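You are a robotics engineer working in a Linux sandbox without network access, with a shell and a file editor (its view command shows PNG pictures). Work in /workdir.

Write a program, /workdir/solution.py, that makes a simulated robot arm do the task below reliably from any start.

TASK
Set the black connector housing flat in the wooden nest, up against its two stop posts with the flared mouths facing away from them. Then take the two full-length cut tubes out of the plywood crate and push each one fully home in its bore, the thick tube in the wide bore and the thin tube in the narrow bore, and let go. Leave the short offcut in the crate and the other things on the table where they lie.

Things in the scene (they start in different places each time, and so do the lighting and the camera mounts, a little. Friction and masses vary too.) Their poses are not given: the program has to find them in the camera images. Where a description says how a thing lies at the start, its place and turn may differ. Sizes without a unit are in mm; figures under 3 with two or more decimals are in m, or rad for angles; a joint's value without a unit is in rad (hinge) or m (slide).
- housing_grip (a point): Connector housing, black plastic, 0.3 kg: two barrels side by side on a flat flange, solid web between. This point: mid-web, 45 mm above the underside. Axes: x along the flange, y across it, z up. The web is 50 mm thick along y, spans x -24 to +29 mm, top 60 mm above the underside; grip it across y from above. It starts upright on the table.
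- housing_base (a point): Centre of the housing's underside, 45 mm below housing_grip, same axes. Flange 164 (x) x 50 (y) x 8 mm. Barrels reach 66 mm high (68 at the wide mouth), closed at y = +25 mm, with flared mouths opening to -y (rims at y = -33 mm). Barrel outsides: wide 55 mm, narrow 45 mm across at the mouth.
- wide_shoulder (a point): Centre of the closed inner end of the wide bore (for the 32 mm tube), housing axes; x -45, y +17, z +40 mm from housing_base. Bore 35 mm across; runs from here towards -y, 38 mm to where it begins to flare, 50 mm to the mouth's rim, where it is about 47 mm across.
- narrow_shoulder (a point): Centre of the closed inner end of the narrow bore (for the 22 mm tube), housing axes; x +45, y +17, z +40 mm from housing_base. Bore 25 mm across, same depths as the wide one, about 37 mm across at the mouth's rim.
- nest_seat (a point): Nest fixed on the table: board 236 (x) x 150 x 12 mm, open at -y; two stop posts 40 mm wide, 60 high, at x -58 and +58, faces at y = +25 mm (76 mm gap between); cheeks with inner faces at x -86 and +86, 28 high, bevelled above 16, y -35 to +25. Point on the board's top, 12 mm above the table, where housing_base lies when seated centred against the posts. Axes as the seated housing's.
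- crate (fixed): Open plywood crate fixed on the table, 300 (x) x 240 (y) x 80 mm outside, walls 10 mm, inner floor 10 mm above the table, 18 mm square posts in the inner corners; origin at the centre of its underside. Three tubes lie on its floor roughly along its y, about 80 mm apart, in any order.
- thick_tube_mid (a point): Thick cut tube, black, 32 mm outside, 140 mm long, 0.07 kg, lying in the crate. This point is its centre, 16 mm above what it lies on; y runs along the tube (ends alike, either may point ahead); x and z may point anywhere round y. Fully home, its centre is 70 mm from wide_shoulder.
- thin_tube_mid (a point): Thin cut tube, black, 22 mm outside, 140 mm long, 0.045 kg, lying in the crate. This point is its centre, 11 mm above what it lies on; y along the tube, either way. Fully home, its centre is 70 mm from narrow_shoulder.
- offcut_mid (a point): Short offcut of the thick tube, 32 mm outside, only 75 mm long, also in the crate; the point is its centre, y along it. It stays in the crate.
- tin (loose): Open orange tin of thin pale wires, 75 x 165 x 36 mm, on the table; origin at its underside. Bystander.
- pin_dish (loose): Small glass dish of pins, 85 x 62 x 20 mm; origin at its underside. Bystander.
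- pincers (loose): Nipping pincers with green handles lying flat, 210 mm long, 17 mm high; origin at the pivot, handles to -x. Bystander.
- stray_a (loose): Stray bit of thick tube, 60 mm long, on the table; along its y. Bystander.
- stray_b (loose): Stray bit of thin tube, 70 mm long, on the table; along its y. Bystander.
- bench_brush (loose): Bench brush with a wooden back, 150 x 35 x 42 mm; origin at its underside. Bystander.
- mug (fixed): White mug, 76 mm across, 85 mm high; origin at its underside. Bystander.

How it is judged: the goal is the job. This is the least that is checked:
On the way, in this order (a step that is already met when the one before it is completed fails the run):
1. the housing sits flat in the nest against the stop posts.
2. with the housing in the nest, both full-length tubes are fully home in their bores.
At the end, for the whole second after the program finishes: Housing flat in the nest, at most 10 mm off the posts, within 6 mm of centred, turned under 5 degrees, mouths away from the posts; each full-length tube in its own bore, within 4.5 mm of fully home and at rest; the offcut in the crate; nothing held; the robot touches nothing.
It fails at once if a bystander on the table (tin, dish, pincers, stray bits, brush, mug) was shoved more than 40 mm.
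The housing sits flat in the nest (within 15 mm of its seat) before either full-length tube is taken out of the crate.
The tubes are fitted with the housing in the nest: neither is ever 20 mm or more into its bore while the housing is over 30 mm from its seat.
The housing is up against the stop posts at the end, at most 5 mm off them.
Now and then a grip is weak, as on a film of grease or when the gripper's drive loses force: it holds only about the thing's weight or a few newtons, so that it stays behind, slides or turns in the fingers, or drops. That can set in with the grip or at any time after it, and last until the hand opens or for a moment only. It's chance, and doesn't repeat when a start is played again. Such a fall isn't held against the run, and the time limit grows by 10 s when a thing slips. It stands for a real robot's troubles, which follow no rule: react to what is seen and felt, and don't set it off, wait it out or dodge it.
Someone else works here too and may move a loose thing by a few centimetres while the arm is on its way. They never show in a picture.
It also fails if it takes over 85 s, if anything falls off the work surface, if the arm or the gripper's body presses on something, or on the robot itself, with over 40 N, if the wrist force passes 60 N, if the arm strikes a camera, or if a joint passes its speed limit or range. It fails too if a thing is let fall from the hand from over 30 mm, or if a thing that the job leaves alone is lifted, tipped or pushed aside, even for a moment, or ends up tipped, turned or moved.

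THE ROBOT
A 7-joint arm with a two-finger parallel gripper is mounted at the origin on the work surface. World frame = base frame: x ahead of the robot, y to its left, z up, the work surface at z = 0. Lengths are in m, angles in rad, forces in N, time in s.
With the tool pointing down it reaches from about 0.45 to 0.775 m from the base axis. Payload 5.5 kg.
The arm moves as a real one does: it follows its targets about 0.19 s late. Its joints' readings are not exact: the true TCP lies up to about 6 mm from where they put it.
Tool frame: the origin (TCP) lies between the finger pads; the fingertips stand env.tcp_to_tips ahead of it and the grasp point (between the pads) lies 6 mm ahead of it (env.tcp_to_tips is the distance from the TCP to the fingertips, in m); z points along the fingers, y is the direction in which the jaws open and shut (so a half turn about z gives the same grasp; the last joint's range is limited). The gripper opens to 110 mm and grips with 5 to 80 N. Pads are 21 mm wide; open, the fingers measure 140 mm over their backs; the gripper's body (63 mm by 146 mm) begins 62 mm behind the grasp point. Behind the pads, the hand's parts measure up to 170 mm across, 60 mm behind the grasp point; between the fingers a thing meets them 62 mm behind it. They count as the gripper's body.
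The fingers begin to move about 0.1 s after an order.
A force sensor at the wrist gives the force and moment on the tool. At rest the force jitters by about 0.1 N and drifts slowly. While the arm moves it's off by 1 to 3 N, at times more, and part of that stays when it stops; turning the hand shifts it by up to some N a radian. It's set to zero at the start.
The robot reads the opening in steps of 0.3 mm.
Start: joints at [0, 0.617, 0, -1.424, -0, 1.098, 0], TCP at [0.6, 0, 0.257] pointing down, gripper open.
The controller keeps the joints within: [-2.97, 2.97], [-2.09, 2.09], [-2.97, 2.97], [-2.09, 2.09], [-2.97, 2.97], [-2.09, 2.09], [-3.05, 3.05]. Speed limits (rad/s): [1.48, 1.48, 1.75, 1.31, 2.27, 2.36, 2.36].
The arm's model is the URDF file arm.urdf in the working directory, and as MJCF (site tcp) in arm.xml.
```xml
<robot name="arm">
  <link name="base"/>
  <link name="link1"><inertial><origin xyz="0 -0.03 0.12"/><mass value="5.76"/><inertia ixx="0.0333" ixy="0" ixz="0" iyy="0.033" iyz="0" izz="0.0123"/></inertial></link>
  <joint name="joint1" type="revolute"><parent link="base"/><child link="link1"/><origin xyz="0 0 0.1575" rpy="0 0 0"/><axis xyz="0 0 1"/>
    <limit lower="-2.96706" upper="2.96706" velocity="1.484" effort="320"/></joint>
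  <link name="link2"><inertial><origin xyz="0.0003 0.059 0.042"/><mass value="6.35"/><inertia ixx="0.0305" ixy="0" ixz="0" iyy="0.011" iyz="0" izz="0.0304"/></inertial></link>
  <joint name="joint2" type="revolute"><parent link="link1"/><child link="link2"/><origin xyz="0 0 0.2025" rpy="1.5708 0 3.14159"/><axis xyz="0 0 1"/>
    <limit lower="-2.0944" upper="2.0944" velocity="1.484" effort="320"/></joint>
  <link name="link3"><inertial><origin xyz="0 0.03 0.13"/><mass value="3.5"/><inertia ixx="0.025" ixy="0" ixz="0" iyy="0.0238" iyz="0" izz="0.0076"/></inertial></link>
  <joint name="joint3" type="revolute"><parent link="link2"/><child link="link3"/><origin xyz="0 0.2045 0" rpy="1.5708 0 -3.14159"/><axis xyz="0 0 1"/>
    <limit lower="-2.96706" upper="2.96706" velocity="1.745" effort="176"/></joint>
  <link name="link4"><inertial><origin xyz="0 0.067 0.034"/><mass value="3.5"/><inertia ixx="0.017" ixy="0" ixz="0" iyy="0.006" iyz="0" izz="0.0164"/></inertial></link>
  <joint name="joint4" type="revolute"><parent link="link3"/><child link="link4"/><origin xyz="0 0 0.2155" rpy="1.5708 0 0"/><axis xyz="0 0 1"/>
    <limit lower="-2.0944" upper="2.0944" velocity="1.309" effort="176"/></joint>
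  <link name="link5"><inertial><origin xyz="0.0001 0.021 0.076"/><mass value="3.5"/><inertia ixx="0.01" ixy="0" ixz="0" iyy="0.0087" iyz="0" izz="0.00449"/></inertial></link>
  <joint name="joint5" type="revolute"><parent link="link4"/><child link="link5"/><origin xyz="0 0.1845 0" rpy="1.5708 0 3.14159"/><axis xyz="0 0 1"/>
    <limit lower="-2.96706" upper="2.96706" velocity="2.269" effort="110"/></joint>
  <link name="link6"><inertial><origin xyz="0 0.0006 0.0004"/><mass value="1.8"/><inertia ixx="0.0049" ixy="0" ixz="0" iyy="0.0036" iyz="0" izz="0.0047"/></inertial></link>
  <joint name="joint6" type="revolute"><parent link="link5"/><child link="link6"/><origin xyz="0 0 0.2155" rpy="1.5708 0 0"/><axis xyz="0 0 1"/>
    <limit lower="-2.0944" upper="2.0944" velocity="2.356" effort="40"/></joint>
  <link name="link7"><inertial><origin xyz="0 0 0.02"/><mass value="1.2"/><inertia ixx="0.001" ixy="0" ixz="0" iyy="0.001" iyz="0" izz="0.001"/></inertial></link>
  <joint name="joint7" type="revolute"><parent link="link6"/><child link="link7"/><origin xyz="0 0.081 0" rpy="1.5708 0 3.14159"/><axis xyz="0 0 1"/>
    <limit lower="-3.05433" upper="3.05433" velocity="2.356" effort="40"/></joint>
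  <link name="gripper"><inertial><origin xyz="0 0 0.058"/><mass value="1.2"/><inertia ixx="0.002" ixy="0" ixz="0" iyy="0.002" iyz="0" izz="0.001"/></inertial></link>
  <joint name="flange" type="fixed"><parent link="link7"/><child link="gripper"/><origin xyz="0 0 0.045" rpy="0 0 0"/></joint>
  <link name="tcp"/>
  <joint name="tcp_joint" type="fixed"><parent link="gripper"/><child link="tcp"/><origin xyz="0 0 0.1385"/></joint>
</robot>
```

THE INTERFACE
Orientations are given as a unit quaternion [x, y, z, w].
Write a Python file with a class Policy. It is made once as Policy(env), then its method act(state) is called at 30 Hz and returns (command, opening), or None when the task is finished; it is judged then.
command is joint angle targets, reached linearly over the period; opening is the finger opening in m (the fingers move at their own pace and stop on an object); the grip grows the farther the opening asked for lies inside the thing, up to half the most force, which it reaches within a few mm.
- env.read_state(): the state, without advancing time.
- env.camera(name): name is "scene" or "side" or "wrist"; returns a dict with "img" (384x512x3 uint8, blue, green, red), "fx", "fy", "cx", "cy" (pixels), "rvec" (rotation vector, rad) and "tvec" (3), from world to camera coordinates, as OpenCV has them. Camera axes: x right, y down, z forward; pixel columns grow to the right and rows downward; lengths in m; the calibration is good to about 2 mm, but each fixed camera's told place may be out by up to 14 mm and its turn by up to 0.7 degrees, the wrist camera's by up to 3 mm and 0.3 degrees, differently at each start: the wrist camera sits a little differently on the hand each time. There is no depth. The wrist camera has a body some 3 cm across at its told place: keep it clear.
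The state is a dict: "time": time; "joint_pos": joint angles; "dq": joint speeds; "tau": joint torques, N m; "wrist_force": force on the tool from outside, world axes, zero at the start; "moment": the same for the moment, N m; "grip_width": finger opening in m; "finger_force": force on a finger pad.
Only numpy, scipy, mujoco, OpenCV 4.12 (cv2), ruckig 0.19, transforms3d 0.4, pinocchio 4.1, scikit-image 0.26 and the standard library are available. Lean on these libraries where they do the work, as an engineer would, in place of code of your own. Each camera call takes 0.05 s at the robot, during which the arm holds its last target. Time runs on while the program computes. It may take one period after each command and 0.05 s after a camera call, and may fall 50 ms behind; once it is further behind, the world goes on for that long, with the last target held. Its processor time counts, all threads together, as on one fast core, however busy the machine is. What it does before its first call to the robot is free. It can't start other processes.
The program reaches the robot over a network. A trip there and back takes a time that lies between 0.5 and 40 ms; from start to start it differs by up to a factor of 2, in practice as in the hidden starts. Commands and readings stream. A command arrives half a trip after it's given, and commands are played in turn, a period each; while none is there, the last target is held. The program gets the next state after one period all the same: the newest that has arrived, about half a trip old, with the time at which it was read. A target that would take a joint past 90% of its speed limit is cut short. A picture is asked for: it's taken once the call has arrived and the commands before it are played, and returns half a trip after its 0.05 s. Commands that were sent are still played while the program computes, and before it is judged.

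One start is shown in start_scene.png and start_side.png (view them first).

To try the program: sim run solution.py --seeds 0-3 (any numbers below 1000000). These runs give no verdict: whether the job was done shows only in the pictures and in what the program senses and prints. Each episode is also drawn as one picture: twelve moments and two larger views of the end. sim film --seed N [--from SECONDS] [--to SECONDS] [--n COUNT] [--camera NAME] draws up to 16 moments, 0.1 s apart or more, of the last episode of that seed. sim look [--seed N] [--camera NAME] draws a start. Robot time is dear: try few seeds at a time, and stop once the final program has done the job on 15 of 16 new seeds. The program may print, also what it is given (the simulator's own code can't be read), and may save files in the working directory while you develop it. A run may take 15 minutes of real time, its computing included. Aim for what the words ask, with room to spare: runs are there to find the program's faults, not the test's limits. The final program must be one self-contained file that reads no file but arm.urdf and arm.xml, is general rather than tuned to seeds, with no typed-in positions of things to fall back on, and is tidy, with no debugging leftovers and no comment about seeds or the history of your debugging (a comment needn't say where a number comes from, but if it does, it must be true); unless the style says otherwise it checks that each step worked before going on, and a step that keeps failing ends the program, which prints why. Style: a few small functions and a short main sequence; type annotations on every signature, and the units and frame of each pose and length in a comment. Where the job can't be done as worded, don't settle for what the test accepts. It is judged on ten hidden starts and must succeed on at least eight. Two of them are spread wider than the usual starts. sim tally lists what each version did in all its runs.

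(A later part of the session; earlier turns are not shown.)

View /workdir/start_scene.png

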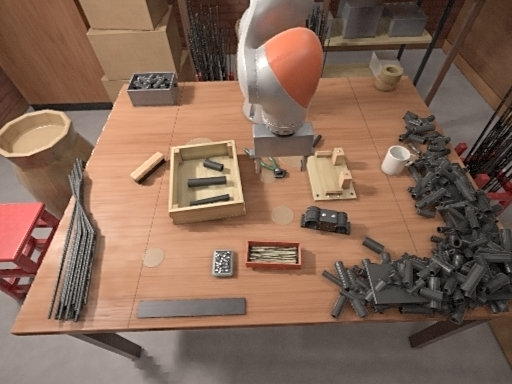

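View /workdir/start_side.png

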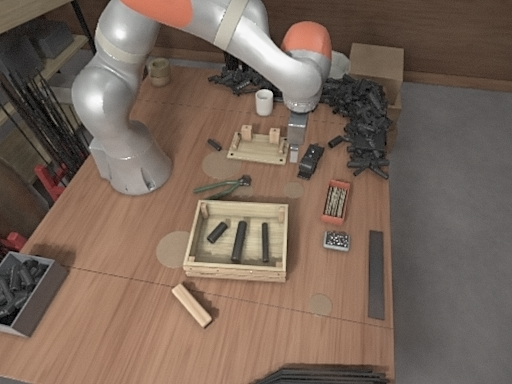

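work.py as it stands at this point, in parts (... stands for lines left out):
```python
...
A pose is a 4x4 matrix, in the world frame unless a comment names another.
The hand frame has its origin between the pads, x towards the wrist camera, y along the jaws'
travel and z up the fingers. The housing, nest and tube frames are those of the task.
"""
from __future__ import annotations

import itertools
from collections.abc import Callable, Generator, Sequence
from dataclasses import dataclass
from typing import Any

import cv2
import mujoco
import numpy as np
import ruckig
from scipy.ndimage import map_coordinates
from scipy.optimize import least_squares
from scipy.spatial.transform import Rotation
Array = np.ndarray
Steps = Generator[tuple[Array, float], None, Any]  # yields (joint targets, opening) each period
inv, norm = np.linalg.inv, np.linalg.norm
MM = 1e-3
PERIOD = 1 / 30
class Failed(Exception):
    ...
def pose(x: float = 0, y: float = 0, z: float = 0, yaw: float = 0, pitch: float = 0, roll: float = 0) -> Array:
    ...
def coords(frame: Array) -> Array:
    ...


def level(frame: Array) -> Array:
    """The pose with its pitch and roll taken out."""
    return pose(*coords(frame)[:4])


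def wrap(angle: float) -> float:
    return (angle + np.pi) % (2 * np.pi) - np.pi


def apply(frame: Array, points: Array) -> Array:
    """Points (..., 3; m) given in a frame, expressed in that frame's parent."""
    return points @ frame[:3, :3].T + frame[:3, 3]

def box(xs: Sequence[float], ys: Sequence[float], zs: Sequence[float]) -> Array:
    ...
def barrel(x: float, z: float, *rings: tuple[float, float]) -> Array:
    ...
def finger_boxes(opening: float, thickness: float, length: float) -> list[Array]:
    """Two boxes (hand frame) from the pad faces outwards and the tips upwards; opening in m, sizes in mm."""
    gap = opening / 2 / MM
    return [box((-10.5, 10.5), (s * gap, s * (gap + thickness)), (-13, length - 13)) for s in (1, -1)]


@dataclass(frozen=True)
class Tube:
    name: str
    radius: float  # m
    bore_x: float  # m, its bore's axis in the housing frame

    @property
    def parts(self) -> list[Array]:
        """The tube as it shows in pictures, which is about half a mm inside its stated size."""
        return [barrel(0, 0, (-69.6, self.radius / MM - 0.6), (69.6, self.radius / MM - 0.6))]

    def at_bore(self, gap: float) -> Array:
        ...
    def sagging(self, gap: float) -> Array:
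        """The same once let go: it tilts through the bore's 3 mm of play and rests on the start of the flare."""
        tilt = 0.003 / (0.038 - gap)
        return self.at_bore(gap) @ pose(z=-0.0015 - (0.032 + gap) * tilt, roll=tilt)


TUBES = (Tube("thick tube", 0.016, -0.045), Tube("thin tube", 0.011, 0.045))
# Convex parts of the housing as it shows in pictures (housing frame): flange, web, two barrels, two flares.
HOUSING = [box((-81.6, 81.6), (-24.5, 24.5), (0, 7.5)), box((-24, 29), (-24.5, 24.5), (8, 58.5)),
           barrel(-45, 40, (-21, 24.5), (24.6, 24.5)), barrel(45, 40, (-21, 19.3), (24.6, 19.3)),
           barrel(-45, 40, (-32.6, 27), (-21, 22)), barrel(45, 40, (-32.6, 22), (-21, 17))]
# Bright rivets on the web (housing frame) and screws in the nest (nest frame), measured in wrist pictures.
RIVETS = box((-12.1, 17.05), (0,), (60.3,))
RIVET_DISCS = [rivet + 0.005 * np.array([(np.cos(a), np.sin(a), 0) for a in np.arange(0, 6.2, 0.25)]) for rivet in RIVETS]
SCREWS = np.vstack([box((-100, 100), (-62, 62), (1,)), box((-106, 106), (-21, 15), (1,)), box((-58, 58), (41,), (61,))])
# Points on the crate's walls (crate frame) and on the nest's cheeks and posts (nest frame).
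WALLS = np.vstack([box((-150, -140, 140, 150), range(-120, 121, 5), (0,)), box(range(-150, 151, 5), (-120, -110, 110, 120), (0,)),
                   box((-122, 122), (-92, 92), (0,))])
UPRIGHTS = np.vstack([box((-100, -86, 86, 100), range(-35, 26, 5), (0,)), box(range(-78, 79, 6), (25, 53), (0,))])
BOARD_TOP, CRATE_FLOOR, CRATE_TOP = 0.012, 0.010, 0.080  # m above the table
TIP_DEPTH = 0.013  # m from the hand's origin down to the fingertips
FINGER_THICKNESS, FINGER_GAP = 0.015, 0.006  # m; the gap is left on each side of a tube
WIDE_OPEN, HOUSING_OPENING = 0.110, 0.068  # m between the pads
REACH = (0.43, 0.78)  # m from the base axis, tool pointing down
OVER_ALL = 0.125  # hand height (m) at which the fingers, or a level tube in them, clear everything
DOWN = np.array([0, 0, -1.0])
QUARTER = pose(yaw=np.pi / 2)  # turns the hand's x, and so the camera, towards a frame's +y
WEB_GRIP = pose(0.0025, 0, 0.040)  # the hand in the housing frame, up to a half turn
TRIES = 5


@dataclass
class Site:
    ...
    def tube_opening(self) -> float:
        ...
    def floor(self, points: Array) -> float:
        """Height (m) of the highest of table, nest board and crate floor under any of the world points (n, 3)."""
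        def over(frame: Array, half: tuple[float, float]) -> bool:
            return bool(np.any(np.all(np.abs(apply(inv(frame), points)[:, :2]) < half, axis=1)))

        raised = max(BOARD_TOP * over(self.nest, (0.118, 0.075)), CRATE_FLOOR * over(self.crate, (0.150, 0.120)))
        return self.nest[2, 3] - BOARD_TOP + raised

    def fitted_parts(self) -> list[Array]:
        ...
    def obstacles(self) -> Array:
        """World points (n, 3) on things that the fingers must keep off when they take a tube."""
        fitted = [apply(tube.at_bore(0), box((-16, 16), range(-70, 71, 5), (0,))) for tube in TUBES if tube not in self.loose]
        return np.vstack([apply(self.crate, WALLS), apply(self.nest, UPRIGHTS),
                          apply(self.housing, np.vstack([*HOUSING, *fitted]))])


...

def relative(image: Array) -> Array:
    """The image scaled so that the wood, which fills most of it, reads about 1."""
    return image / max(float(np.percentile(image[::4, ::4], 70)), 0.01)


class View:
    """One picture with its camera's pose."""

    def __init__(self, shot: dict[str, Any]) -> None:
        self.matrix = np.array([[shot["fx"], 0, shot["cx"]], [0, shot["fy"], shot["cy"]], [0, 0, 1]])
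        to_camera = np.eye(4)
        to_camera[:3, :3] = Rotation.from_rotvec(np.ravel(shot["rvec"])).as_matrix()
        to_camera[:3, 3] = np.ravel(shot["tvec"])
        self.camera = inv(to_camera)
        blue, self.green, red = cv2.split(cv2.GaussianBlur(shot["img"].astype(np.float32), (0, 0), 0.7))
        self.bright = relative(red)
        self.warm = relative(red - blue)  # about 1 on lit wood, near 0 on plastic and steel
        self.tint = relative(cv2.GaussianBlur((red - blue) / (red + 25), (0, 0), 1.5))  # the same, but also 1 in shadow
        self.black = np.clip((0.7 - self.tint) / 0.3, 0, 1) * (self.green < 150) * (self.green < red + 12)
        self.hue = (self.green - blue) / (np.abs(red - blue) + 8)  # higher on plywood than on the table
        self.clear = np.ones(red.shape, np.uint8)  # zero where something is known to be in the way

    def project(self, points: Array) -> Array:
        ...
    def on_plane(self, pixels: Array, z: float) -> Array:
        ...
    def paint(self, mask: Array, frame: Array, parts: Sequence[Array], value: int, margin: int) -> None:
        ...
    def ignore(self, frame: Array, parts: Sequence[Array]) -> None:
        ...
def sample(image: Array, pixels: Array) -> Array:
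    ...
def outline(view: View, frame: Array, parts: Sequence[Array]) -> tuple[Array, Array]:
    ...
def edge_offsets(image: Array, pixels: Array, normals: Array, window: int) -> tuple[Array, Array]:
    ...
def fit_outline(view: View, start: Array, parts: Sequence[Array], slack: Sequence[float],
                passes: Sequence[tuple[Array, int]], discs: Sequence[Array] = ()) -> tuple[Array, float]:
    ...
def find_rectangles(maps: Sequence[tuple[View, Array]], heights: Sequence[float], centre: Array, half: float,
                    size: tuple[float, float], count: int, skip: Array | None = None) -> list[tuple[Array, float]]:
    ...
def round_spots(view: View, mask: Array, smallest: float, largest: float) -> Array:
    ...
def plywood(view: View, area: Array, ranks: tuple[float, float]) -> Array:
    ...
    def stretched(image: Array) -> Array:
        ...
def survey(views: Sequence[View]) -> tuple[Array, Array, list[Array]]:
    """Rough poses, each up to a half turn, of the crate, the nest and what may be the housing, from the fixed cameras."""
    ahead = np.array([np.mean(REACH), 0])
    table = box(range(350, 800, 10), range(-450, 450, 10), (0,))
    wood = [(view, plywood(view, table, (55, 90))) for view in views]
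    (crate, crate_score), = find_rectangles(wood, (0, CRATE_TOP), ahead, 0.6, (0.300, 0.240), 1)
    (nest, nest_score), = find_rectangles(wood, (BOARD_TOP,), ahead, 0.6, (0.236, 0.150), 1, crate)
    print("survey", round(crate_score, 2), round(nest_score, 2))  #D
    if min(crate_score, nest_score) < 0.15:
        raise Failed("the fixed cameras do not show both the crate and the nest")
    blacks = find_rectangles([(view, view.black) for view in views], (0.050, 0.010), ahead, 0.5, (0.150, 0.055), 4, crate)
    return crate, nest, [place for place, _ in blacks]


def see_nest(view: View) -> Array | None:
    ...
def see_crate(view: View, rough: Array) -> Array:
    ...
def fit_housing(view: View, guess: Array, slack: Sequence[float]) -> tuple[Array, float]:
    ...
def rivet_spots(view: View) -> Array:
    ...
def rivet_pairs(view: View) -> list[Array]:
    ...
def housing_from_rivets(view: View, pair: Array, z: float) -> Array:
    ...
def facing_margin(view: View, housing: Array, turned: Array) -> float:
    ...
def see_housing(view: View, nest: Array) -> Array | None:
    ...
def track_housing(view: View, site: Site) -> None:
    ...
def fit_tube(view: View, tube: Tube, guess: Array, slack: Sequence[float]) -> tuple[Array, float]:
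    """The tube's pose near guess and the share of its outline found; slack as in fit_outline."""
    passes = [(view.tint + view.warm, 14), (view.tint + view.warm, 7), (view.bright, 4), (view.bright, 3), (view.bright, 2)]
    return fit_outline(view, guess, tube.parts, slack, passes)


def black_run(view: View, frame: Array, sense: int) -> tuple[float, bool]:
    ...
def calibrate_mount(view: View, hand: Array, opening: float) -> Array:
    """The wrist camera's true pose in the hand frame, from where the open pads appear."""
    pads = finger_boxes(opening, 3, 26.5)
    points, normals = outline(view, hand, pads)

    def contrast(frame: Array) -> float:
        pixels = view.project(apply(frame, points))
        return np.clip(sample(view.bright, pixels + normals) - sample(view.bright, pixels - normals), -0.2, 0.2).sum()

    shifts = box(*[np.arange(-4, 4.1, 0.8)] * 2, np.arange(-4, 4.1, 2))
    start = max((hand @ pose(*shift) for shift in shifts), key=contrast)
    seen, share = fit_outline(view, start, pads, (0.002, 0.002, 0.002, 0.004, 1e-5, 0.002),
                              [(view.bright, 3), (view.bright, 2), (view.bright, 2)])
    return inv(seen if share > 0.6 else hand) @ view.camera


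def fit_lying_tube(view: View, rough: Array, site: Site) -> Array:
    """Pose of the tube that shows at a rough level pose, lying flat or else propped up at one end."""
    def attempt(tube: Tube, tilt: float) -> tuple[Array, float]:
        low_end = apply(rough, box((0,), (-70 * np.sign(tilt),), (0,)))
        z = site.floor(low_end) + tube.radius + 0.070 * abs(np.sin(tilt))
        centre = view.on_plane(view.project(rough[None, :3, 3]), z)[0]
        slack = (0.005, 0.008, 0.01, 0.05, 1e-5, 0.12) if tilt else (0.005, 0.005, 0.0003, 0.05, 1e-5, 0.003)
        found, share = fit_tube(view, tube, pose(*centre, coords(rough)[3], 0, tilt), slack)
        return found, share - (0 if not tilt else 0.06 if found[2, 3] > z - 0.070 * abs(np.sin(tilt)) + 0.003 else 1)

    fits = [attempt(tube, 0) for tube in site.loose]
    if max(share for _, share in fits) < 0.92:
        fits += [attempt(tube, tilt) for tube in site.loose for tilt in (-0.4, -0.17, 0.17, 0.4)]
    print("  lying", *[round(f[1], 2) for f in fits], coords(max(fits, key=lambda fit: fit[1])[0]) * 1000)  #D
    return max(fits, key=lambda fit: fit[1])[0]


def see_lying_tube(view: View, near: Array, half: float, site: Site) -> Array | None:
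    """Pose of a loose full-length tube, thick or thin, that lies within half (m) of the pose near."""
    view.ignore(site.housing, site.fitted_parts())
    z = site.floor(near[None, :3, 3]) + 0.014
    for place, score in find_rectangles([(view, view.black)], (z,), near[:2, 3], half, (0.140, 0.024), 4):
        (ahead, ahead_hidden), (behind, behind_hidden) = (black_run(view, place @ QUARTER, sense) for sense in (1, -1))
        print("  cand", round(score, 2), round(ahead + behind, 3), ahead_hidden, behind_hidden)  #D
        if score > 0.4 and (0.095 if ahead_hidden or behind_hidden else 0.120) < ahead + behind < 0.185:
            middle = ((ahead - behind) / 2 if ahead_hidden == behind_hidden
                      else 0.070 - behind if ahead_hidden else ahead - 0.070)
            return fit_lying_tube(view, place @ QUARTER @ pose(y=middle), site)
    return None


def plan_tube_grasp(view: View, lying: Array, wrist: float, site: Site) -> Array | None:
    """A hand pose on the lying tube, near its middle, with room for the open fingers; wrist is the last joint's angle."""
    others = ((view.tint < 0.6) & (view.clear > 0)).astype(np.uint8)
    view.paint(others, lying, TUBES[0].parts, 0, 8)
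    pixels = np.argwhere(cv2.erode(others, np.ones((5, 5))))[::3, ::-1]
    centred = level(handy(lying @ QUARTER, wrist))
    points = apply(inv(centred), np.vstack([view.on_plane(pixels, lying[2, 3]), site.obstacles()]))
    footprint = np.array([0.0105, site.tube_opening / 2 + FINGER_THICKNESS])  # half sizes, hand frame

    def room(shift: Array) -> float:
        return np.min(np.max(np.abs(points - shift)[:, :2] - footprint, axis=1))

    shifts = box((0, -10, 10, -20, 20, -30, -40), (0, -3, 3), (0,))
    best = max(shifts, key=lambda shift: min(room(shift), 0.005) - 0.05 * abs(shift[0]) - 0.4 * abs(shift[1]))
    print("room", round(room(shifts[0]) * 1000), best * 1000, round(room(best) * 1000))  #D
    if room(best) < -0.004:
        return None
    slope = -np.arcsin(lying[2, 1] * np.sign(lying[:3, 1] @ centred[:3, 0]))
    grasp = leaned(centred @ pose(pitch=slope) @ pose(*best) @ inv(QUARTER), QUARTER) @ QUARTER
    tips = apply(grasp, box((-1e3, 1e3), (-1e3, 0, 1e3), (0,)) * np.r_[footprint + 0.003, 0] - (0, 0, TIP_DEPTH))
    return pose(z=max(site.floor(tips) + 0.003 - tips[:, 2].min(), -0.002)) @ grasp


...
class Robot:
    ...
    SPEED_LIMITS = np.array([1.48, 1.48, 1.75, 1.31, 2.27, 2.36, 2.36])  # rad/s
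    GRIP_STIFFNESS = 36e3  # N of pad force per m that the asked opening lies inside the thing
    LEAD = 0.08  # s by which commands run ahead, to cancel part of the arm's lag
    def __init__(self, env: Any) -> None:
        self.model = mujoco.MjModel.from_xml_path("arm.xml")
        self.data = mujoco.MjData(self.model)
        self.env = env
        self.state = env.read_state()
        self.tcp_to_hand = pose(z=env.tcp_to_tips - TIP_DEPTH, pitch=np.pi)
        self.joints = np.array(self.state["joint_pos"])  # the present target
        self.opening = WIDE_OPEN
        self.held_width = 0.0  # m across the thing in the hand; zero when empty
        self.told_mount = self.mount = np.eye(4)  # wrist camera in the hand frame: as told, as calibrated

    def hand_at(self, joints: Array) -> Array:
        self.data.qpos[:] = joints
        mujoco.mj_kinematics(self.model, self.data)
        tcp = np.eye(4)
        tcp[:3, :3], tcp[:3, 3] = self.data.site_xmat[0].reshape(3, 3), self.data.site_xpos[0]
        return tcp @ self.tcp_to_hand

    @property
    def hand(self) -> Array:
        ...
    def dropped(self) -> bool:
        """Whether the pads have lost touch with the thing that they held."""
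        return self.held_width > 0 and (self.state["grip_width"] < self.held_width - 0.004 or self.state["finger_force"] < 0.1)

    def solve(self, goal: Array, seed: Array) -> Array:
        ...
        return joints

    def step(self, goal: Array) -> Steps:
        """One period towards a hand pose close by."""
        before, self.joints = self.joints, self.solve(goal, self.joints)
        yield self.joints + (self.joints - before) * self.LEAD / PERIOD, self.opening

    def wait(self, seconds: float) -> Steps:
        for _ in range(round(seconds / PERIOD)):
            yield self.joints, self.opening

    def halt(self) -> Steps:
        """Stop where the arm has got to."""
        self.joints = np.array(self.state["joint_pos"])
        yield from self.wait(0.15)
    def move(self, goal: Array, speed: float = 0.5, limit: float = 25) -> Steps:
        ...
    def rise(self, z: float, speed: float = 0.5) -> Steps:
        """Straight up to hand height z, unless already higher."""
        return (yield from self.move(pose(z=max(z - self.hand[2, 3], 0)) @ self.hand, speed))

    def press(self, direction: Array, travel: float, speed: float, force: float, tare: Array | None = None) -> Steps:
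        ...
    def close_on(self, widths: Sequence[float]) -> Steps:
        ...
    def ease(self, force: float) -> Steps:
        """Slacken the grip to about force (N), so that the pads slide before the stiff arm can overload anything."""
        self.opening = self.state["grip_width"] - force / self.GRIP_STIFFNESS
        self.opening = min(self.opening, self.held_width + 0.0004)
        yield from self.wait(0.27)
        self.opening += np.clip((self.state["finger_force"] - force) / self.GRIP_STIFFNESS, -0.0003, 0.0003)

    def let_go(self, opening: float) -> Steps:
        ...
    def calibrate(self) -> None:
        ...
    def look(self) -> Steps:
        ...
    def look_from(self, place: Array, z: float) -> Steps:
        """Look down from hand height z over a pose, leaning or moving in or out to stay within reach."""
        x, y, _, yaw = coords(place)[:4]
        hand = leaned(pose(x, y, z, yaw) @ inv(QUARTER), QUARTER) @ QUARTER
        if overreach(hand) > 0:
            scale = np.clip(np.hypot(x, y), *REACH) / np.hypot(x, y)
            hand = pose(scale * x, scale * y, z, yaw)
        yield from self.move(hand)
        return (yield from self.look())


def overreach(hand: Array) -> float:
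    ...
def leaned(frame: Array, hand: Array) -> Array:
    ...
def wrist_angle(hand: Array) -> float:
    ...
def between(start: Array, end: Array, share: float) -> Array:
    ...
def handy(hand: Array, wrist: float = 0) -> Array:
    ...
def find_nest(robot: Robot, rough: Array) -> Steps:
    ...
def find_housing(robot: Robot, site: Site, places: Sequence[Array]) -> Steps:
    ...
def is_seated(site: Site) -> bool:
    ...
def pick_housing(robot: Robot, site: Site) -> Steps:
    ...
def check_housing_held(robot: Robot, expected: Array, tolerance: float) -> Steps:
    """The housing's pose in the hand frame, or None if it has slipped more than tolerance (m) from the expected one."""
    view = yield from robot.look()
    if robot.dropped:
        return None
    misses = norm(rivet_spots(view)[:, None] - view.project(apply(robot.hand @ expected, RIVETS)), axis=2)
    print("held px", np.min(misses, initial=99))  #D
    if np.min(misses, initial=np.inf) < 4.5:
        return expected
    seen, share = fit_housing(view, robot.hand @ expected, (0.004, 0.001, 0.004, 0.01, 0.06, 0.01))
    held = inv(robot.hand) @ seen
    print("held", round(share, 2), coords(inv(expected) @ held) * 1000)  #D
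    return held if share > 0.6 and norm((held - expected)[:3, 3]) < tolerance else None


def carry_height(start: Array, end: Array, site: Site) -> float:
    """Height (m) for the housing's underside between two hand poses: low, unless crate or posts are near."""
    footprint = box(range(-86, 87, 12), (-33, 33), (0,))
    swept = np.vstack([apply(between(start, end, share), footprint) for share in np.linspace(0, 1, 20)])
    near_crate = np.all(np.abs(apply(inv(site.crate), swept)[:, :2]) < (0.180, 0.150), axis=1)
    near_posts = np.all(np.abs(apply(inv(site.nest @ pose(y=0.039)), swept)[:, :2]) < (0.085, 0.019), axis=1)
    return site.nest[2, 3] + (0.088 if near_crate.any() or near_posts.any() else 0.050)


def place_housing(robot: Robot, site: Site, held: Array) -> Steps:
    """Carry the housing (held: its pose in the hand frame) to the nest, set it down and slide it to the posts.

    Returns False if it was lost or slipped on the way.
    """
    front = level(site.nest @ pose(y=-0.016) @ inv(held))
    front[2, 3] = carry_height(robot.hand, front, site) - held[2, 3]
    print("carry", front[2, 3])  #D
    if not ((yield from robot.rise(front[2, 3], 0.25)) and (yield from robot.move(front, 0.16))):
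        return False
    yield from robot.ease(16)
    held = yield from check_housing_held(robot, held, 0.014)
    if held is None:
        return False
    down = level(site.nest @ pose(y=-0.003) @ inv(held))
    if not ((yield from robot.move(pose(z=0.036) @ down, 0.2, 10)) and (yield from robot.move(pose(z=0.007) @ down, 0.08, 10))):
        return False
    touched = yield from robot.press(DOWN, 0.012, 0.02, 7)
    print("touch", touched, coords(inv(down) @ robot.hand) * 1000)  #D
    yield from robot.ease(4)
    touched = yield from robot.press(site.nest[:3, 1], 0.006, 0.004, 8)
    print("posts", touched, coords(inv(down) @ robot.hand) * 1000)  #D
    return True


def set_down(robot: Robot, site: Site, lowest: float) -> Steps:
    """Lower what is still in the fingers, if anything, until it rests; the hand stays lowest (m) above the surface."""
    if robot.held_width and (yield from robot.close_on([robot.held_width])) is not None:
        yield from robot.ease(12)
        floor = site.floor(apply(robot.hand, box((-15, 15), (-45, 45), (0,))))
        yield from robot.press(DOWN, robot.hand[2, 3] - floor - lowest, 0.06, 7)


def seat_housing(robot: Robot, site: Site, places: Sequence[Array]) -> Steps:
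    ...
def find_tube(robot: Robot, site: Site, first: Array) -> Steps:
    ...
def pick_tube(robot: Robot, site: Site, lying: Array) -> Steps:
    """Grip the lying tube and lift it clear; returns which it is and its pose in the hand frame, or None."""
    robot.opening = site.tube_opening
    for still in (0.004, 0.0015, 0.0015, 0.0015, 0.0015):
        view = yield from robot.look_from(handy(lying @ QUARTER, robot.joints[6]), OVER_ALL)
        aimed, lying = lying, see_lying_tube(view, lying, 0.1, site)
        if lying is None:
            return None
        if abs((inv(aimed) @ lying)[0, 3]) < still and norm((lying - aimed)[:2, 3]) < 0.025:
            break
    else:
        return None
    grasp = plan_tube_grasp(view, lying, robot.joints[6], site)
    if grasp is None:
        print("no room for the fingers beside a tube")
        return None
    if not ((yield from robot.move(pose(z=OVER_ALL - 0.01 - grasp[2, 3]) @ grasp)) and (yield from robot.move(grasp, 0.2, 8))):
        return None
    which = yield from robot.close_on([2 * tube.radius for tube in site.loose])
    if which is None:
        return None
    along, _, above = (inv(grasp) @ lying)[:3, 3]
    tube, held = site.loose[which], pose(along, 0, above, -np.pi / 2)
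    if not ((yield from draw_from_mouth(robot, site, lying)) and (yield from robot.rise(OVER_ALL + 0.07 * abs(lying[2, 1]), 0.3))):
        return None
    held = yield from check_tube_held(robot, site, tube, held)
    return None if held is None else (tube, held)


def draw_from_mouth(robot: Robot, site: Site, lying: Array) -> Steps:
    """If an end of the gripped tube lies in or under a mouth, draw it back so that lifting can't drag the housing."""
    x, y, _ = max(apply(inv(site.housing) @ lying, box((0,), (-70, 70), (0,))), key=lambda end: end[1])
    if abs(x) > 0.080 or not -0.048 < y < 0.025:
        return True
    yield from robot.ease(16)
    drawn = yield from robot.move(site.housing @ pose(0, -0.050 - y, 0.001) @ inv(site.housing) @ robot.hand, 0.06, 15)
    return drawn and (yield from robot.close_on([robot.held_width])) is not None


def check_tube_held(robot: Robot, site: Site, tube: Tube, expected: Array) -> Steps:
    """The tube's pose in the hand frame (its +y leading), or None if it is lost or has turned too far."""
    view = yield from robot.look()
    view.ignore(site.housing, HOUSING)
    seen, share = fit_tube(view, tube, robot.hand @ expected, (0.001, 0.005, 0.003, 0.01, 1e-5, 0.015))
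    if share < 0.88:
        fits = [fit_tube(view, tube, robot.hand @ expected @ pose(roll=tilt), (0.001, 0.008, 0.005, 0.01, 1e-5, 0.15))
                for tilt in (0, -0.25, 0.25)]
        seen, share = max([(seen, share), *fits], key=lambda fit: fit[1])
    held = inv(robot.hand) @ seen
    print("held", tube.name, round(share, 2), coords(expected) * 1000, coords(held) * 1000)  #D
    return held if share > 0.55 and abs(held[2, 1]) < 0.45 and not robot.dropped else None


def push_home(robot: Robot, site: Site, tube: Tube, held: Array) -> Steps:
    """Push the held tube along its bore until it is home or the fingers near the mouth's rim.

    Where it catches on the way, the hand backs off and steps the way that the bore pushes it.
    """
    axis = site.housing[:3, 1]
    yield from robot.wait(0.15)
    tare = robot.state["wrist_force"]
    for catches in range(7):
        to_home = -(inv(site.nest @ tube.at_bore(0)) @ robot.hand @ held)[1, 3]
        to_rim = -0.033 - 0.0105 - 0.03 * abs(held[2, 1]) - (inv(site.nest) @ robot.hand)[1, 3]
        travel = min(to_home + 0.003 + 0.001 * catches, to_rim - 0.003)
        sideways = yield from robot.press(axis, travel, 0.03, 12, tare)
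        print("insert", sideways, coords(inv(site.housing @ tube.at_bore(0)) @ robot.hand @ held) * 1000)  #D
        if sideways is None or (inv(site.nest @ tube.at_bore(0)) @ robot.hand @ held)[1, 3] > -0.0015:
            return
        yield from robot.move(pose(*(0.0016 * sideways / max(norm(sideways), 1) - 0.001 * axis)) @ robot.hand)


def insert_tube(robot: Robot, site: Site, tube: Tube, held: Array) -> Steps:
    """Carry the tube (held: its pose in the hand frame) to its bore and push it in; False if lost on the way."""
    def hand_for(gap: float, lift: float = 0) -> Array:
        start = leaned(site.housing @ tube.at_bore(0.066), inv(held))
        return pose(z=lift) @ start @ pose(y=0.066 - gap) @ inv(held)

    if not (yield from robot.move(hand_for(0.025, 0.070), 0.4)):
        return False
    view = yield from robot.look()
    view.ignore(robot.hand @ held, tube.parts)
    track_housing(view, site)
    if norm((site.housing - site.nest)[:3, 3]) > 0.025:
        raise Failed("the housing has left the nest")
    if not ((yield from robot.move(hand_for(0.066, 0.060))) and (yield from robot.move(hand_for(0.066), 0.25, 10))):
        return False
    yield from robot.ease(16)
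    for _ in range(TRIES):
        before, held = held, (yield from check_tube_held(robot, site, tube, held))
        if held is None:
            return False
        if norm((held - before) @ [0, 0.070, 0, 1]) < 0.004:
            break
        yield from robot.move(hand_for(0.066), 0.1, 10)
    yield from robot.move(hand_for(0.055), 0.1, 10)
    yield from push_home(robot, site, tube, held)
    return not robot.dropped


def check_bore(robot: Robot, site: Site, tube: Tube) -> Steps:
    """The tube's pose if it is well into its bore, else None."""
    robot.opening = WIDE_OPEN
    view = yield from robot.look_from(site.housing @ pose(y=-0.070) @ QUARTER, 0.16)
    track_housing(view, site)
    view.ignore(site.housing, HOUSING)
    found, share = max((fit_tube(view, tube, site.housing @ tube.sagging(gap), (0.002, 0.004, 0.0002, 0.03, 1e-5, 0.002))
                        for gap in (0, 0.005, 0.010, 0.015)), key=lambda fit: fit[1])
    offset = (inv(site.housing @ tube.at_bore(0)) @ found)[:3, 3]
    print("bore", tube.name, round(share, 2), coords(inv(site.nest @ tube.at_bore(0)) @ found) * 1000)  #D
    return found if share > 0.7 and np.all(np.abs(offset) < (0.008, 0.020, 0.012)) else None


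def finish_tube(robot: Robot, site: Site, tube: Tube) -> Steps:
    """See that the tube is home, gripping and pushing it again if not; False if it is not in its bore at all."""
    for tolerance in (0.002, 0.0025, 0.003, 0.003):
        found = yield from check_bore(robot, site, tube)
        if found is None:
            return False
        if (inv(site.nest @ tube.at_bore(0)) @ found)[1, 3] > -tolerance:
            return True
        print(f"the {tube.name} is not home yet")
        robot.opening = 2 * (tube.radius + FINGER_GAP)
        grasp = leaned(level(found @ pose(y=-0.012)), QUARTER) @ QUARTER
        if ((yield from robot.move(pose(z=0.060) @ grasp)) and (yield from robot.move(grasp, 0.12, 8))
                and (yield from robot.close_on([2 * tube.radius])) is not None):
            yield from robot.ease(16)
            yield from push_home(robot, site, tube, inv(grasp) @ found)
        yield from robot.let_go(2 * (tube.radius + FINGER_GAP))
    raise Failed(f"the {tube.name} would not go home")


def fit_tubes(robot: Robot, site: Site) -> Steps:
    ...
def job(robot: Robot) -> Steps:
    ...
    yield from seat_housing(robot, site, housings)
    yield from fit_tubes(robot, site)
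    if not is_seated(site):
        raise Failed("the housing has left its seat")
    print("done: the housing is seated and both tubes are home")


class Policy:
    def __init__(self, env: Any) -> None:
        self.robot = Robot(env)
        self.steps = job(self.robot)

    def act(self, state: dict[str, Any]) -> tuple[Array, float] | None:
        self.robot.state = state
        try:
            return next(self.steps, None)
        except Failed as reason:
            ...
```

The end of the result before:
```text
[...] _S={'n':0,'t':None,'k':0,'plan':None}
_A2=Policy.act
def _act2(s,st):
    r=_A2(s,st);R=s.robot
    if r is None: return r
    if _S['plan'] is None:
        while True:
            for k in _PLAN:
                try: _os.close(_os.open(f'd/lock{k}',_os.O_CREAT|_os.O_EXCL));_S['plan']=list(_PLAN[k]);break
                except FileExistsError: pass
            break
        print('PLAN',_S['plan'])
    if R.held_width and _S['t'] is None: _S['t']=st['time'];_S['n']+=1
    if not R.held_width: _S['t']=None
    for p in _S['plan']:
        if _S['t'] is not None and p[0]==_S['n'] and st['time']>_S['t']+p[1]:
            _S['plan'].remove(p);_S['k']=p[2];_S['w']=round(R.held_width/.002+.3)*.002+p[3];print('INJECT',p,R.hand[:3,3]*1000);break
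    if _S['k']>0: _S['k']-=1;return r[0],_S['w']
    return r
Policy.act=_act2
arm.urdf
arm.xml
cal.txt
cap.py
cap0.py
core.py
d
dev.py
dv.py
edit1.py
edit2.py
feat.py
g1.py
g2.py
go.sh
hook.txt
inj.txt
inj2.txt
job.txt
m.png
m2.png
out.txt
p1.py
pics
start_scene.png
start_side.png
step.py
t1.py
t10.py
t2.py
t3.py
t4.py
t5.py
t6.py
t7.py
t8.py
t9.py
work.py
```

```bash
cd /workdir && sed -n '695,760p' work.py; sim --help 2>&1 | head -40
```

```text
    distance = norm(apply(hand, np.array([0, 0, 0.2705])) - (0, 0, 0.36))
    return max(0.423 - distance, distance - 0.800, 0)


def leaned(frame: Array, hand: Array) -> Array:
    """The frame, turned about its y as little as brings the hand (a pose in that frame) within reach."""
    options = [frame @ pose(pitch=angle) for angle in sorted(np.linspace(-0.3, 0.3, 31), key=abs)]
    return next((option for option in options if overreach(option @ hand) == 0), frame)


def wrist_angle(hand: Array) -> float:
    """The last joint's angle (rad) for a hand pose that points about straight down."""
    return wrap(np.arctan2(hand[1, 3], hand[0, 3]) - coords(hand)[3])


def between(start: Array, end: Array, share: float) -> Array:
    """The hand pose a share of the way round the base, turning the way that the last joint allows."""
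    a, b = (np.r_[np.hypot(*hand[:2, 3]), np.arctan2(*hand[1::-1, 3]), hand[2, 3], wrist_angle(hand), coords(hand)[4:]]
            for hand in (start, end))
    radius, bearing, z, wrist, pitch, roll = a + share * (b - a)
    return pose(radius * np.cos(bearing), radius * np.sin(bearing), z, bearing - wrist, pitch, roll)


def handy(hand: Array, wrist: float = 0) -> Array:
    """This hand pose or its half turn, whichever puts the last joint nearer to wrist (rad)."""
    return min(hand, hand @ pose(yaw=np.pi), key=lambda option: abs(wrist_angle(option) - wrist))


# ---------------------------------------------------------------- the job

def find_nest(robot: Robot, rough: Array) -> Steps:
    """The nest's pose, from a wide look and then a close one."""
    for z, back in ((0.21, 0.02), (0.28, 0.0), (0.24, -0.05)):
        nest = see_nest((yield from robot.look_from(handy(rough @ QUARTER) @ pose(-back), z)))
        if nest is not None:
            close = see_nest((yield from robot.look_from(nest @ QUARTER @ pose(-0.03), 0.15)))
            print("nest", coords(nest) * 1000, None if close is None else coords(inv(nest) @ close) * 1000)  #D
            return nest if close is None else close
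    raise Failed("cannot make out the nest's screws")


def find_housing(robot: Robot, site: Site, places: Sequence[Array]) -> Steps:
    """Locate the housing from above the first of the places (poses) that shows it."""
    for (z, turn), place in itertools.product(((0.19, 0.0), (0.26, 0.8)), places):
        view = yield from robot.look_from(handy(place @ pose(yaw=turn)) @ pose(-0.02), z)
        seen = see_housing(view, site.nest)
        if seen is not None:
            site.housing = seen
            return
    raise Failed("cannot see the housing standing upright")


def is_seated(site: Site) -> bool:
    """Whether the housing stands flat between the cheeks and against the posts."""
    return bool(np.all(np.abs(coords(inv(site.nest) @ site.housing)) < (0.0055, 0.0025, 0.005, 0.04, 0.07, 0.07)))


def pick_housing(robot: Robot, site: Site) -> Steps:
    """Grip the web and lift a little; returns the housing's pose in the hand frame, or None."""
    grip = min(WEB_GRIP, WEB_GRIP @ pose(yaw=np.pi),
               key=lambda option: max(abs(wrist_angle(frame @ option)) for frame in (site.housing, site.nest)))
    robot.opening = HOUSING_OPENING
    for _ in range(TRIES):
        aimed = site.housing @ grip
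        seen = see_housing((yield from robot.look_from(aimed, aimed[2, 3] + 0.075)), site.nest)
        if seen is None:
usage: sim [-h] {run,look,film,tally} ...

positional arguments:
  {run,look,film,tally}

options:
  -h, --help            show this help message and exit
```

```bash
cd /workdir && cp work.py work_old.py && cat > edit3.py <<'EOF'
s = open('work.py').read()
def rep(a, b):
    global s
    assert s.count(a) == 1, (s.count(a), a)
    s = s.replace(a, b)

# no downward press on a tube that is at or in its bore, or only caught by its top
rep('''push it in; False if lost on the way."""''', '''push it in; False if lost before the mouth."""''')
rep('''    yield from push_home(robot, site, tube, held)
    return not robot.dropped
''', '''    yield from push_home(robot, site, tube, held)
    return True
''')
rep('''    """Lower what is still in the fingers, if anything, until it rests; the hand stays lowest (m) above the surface."""
    if robot.held_width and (yield from robot.close_on([robot.held_width])) is not None:
        yield from robot.ease(12)
        floor = site.floor(apply(robot.hand, box((-15, 15), (-45, 45), (0,))))
        yield from robot.press(DOWN, robot.hand[2, 3] - floor - lowest, 0.06, 7)
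''', '''    """Lower what is still between the pads, if anything, until it rests or the hand is lowest (m) above the surface.

    A tube that reads narrower than before is only caught by its top and would wedge the fingers apart.
    """
    width = robot.held_width
    if width and (yield from robot.close_on([width])) is not None and robot.held_width > width - 0.0008:
        yield from robot.ease(12)
        floor = site.floor(apply(robot.hand, box((-15, 15), (-45, 45), (0,))))
        yield from robot.press(DOWN, robot.hand[2, 3] - floor - lowest, 0.05, 7)
''')

# tidying
rep('import Callable, Generator', 'import Generator')
rep('''def wrap(angle: float) -> float:
''', '''def wrap(angle: float) -> float:
    """The angle (rad) brought within half a turn of zero."""
''')
rep('''class Tube:
    name''', '''class Tube:
    """A full-length tube and the bore that it belongs in."""
    name''')
rep('''"""The tube as it shows in pictures, which''', '''"""Points (m, tube frame) on the tube as it shows in pictures, which''')
rep(''' which is about half a mm inside its stated size."""''', ''' half a mm inside its stated size."""''')
rep('''# Convex parts of the housing as it shows in pictures (housing frame): flange''', '''# The points below are in m; box() and barrel() take their arguments in mm.
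# Convex parts of the housing as it shows in pictures (housing frame): flange''')
rep('''RIVET_DISCS = [rivet + 0.005 * np.array([(np.cos(a), np.sin(a), 0) for a in np.arange(0, 6.2, 0.25)]) for rivet in RIVETS]
SCREWS = np.vstack([box((-100, 100), (-62, 62), (1,)), box((-106, 106), (-21, 15), (1,)), box((-58, 58), (41,), (61,))])
''', '''RIVET_DISCS = [rivet + 0.005 * np.array([(np.cos(a), np.sin(a), 0) for a in np.arange(0, 6.2, 0.25)])
               for rivet in RIVETS]
SCREWS = np.vstack([box((-100, 100), (-62, 62), (1,)), box((-106, 106), (-21, 15), (1,)),
                    box((-58, 58), (41,), (61,))])
''')
rep('''WALLS = np.vstack([box((-150, -140, 140, 150), range(-120, 121, 5), (0,)), box(range(-150, 151, 5), (-120, -110, 110, 120), (0,)),
                   box((-122''', '''WALLS = np.vstack([box((-150, -140, 140, 150), range(-120, 121, 5), (0,)),
                   box(range(-150, 151, 5), (-120, -110, 110, 120), (0,)), box((-122''')
rep('''DOWN = np.array([0, 0, -1.0])
''', '''DOWN = np.array([0, 0, -1.0])  # world axes
''')
rep('TRIES = 5\n', 'TRIES = 5  # how often a step is tried\n')
rep('''        def over(frame: Array, half: tuple[float, float]) -> bool:
''', '''        def over(frame: Array, half: tuple[float, float]) -> bool:  # half sizes (m) along the frame's x and y
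''')
rep('''        fitted = [apply(tube.at_bore(0), box((-16, 16), range(-70, 71, 5), (0,))) for tube in TUBES if tube not in self.loose]
''', '''        sides = box((-16, 16), range(-70, 71, 5), (0,))  # tube frame
        fitted = [apply(tube.at_bore(0), sides) for tube in TUBES if tube not in self.loose]
''')
rep('''    """One picture with its camera's pose."""''', '''    """One picture, as several colour measures, with its camera's matrix (px) and pose."""''')
rep('''        self.camera = inv(to_camera)
''', '''        self.camera = inv(to_camera)  # the camera in the world frame
''')
rep('''        self.tint = relative(cv2.GaussianBlur((red - blue) / (red + 25), (0, 0), 1.5))  # the same, but also 1 in shadow''',
    '''        self.tint = relative(cv2.GaussianBlur((red - blue) / (red + 25), (0, 0), 1.5))  # likewise, and 1 in shadow''')
rep('''    """Rough poses, each up to a half turn, of the crate, the nest and what may be the housing, from the fixed cameras."""
    ahead = np.array([np.mean(REACH), 0])
    table = box(range(350, 800, 10), range(-450, 450, 10), (0,))
''', '''    """Rough poses, up to a half turn, of the crate, the nest and what may be the housing, from the fixed cameras."""
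    ahead = np.array([np.mean(REACH), 0])  # world x, y of the middle of the arm's workspace
    table = box(range(350, 800, 10), range(-450, 450, 10), (0,))  # world points that cover the workspace
''')
rep('''    blacks = find_rectangles([(view, view.black) for view in views], (0.050, 0.010), ahead, 0.5, (0.150, 0.055), 4, crate)
    return crate, nest, [place for place, _ in blacks]
''', '''    black = [(view, view.black) for view in views]
    housings = find_rectangles(black, (0.050, 0.010), ahead, 0.5, (0.150, 0.055), 4, crate)
    return crate, nest, [place for place, _ in housings]
''')
rep('''    passes = [(view.tint + view.warm, 14), (view.tint + view.warm, 7), (view.bright, 4), (view.bright, 3), (view.bright, 2)]
''', '''    colour = view.tint + view.warm
    passes = [(colour, 14), (colour, 7), (view.bright, 4), (view.bright, 3), (view.bright, 2)]
''')
rep('''from where the open pads appear."""''', '''from where the pads, opening (m) apart, appear."""''')
rep('''    def attempt(tube: Tube, tilt: float) -> tuple[Array, float]:
''', '''    def attempt(tube: Tube, tilt: float) -> tuple[Array, float]:  # pose and score, starting from a tilt (rad)
''')
rep('''        return found, share - (0 if not tilt else 0.06 if found[2, 3] > z - 0.070 * abs(np.sin(tilt)) + 0.003 else 1)
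''', '''        propped = found[2, 3] > z - 0.070 * abs(np.sin(tilt)) + 0.003
        return found, share if not tilt else share - (0.06 if propped else 1)
''')
rep('''        (ahead, ahead_hidden), (behind, behind_hidden) = (black_run(view, place @ QUARTER, sense) for sense in (1, -1))
''', '''        ahead, ahead_hidden = black_run(view, place @ QUARTER, 1)
        behind, behind_hidden = black_run(view, place @ QUARTER, -1)
''')
rep('''    """A hand pose on the lying tube, near its middle, with room for the open fingers; wrist is the last joint's angle."""''',
    '''    """A hand pose near the lying tube's middle with room for the open fingers; wrist (rad) as in handy."""''')
rep('''    def room(shift: Array) -> float:
''', '''    def room(shift: Array) -> float:  # m to the nearest obstacle after a shift (m, hand frame)
''')
rep('''        self.tcp_to_hand = pose(z=env.tcp_to_tips - TIP_DEPTH, pitch=np.pi)
        self.joints = np.array(self.state["joint_pos"])  # the present target
        self.opening = WIDE_OPEN
''', '''        self.tcp_to_hand = pose(z=env.tcp_to_tips - TIP_DEPTH, pitch=np.pi)  # the hand in the tool frame
        self.joints = np.array(self.state["joint_pos"])  # rad, the present target
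        self.opening = WIDE_OPEN  # m, the present order to the fingers
''')
rep('''    def hand_at(self, joints: Array) -> Array:
''', '''    def hand_at(self, joints: Array) -> Array:
        """The hand's pose at these joint angles (rad)."""
''')
rep('''        return self.held_width > 0 and (self.state["grip_width"] < self.held_width - 0.004 or self.state["finger_force"] < 0.1)
''', '''        empty = self.state["grip_width"] < self.held_width - 0.004 or self.state["finger_force"] < 0.1
        return self.held_width > 0 and empty
''')
rep('''    def wait(self, seconds: float) -> Steps:
''', '''    def wait(self, seconds: float) -> Steps:
        """Hold the present targets."""
''')
rep('''"""Straight up to hand height z, unless already higher."""''', '''"""Straight up to hand height z (m) at up to speed (m/s), unless already higher."""''')
rep('''        self.opening = self.state["grip_width"] - force / self.GRIP_STIFFNESS
        self.opening = min(self.opening, self.held_width + 0.0004)
''', '''        self.opening = min(self.state["grip_width"] - force / self.GRIP_STIFFNESS, self.held_width + 0.0004)
''')
rep('from hand height z over a pose', 'from hand height z (m) over a pose')
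rep('''    for z, back in ((0.21, 0.02), (0.28, 0.0), (0.24, -0.05)):
''', '''    for z, back in ((0.21, 0.02), (0.28, 0.0), (0.24, -0.05)):  # m: the hand's height and its shift along its -x
''')
rep('''    for (z, turn), place in itertools.product(((0.19, 0.0), (0.26, 0.8)), places):
''', '''    for (z, turn), place in itertools.product(((0.19, 0.0), (0.26, 0.8)), places):  # hand height (m), turn (rad)
''')
rep('''    return bool(np.all(np.abs(coords(inv(site.nest) @ site.housing)) < (0.0055, 0.0025, 0.005, 0.04, 0.07, 0.07)))
''', '''    allowed = (0.0055, 0.0025, 0.005, 0.04, 0.07, 0.07)  # as pose() arguments in the nest frame
    return bool(np.all(np.abs(coords(inv(site.nest) @ site.housing)) < allowed))
''')
rep('''    """The housing's pose in the hand frame, or None if it has slipped more than tolerance (m) from the expected one."""''',
    '''    """The housing's pose in the hand frame, or None if it is over tolerance (m) from the expected one there."""''')
rep('''    footprint = box(range(-86, 87, 12), (-33, 33), (0,))
''', '''    footprint = box(range(-86, 87, 12), (-33, 33), (0,))  # hand frame
''')
rep('''    if not ((yield from robot.move(pose(z=0.036) @ down, 0.2, 10)) and (yield from robot.move(pose(z=0.007) @ down, 0.08, 10))):
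        return False
    touched = yield from robot.press(DOWN, 0.012, 0.02, 7)
    print("touch", touched, coords(inv(down) @ robot.hand) * 1000)  #D
    yield from robot.ease(4)
    touched = yield from robot.press(site.nest[:3, 1], 0.006, 0.004, 8)
    print("posts", touched, coords(inv(down) @ robot.hand) * 1000)  #D
''', '''    if not ((yield from robot.move(pose(z=0.036) @ down, 0.2, 10))
            and (yield from robot.move(pose(z=0.007) @ down, 0.08, 10))):
        return False
    yield from robot.press(DOWN, 0.012, 0.02, 7)
    yield from robot.ease(4)
    yield from robot.press(site.nest[:3, 1], 0.006, 0.004, 8)
''')
rep('''    for still in (0.004, 0.0015, 0.0015, 0.0015, 0.0015):
''', '''    for still in (0.004, 0.0015, 0.0015, 0.0015, 0.0015):  # m that it may have rolled between two looks
''')
rep('''    if not ((yield from robot.move(pose(z=OVER_ALL - 0.01 - grasp[2, 3]) @ grasp)) and (yield from robot.move(grasp, 0.2, 8))):
''', '''    if not ((yield from robot.move(pose(z=OVER_ALL - 0.01 - grasp[2, 3]) @ grasp))
            and (yield from robot.move(grasp, 0.2, 8))):
''')
rep('''    if not ((yield from draw_from_mouth(robot, site, lying)) and (yield from robot.rise(OVER_ALL + 0.07 * abs(lying[2, 1]), 0.3))):
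''', '''    if not ((yield from draw_from_mouth(robot, site, lying))
            and (yield from robot.rise(OVER_ALL + 0.07 * abs(lying[2, 1]), 0.3))):
''')
rep('''    drawn = yield from robot.move(site.housing @ pose(0, -0.050 - y, 0.001) @ inv(site.housing) @ robot.hand, 0.06, 15)
''', '''    back = site.housing @ pose(0, -0.050 - y, 0.001) @ inv(site.housing) @ robot.hand
    drawn = yield from robot.move(back, 0.06, 15)
''')
rep('''    """The tube's pose in the hand frame (its +y leading), or None if it is lost or has turned too far."""''',
    '''    """The tube's pose near the expected one (hand frame, +y leading), or None if it is lost or has turned too far."""''')
rep('''        fits = [fit_tube(view, tube, robot.hand @ expected @ pose(roll=tilt), (0.001, 0.008, 0.005, 0.01, 1e-5, 0.15))
                for tilt in (0, -0.25, 0.25)]
''', '''        slack = (0.001, 0.008, 0.005, 0.01, 1e-5, 0.15)
        fits = [fit_tube(view, tube, robot.hand @ expected @ pose(roll=tilt), slack) for tilt in (0, -0.25, 0.25)]
''')
rep('''    """Push the held tube along its bore until it is home or the fingers near the mouth's rim.
''', '''    """Push the tube (held: its pose in the hand frame) until it is home or the fingers near the mouth's rim.
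''')
rep('''    def hand_for(gap: float, lift: float = 0) -> Array:
''', '''    def hand_for(gap: float, lift: float = 0) -> Array:  # the tube gap (m) short of home and lift (m) above the axis
''')
rep('''    if not ((yield from robot.move(hand_for(0.066, 0.060))) and (yield from robot.move(hand_for(0.066), 0.25, 10))):
''', '''    if not ((yield from robot.move(hand_for(0.066, 0.060)))
            and (yield from robot.move(hand_for(0.066), 0.25, 10))):
''')
rep('''    found, share = max((fit_tube(view, tube, site.housing @ tube.sagging(gap), (0.002, 0.004, 0.0002, 0.03, 1e-5, 0.002))
                        for gap in (0, 0.005, 0.010, 0.015)), key=lambda fit: fit[1])
''', '''    slack = (0.002, 0.004, 0.0002, 0.03, 1e-5, 0.002)
    fits = [fit_tube(view, tube, site.housing @ tube.sagging(gap), slack) for gap in (0, 0.005, 0.010, 0.015)]
    found, share = max(fits, key=lambda fit: fit[1])
''')
rep('''    for tolerance in (0.002, 0.0025, 0.003, 0.003):
''', '''    for tolerance in (0.002, 0.0025, 0.003, 0.003):  # m short of home
''')
rep('''class Policy:
    def __init__''', '''class Policy:
    """Plays the job one period at a time."""

    def __init__''')
open('work.py', 'w').write(s)
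EOF
python edit3.py && grep -v '#D$' work.py > solution.py && awk 'length>120{print FILENAME": "FNR": "length}' solution.py; python -m pyflakes solution.py 2>&1 | head; grep -n "Points (m, tube frame)" solution.py
python - <<'EOF'
import ast,re
s=open('/workdir/solution.py').read();t=ast.parse(s)
for n in ast.walk(t):
    if isinstance(n,ast.FunctionDef):
        if n.returns is None or any(a.annotation is None and a.arg!='self' for a in n.args.args): print('unannotated',n.name)
        if len(re.findall(r'\b'+n.name+r'\b',s))<2: print('unused',n.name)
    if isinstance(n,ast.Name) and isinstance(n.ctx,ast.Store) and len(re.findall(r'\b'+n.id+r'\b',s))<2: print('unused',n.id)
EOF
```

```text
90:        """Points (m, tube frame) on the tube as it shows in pictures, half a mm inside its stated size."""
unused act
```

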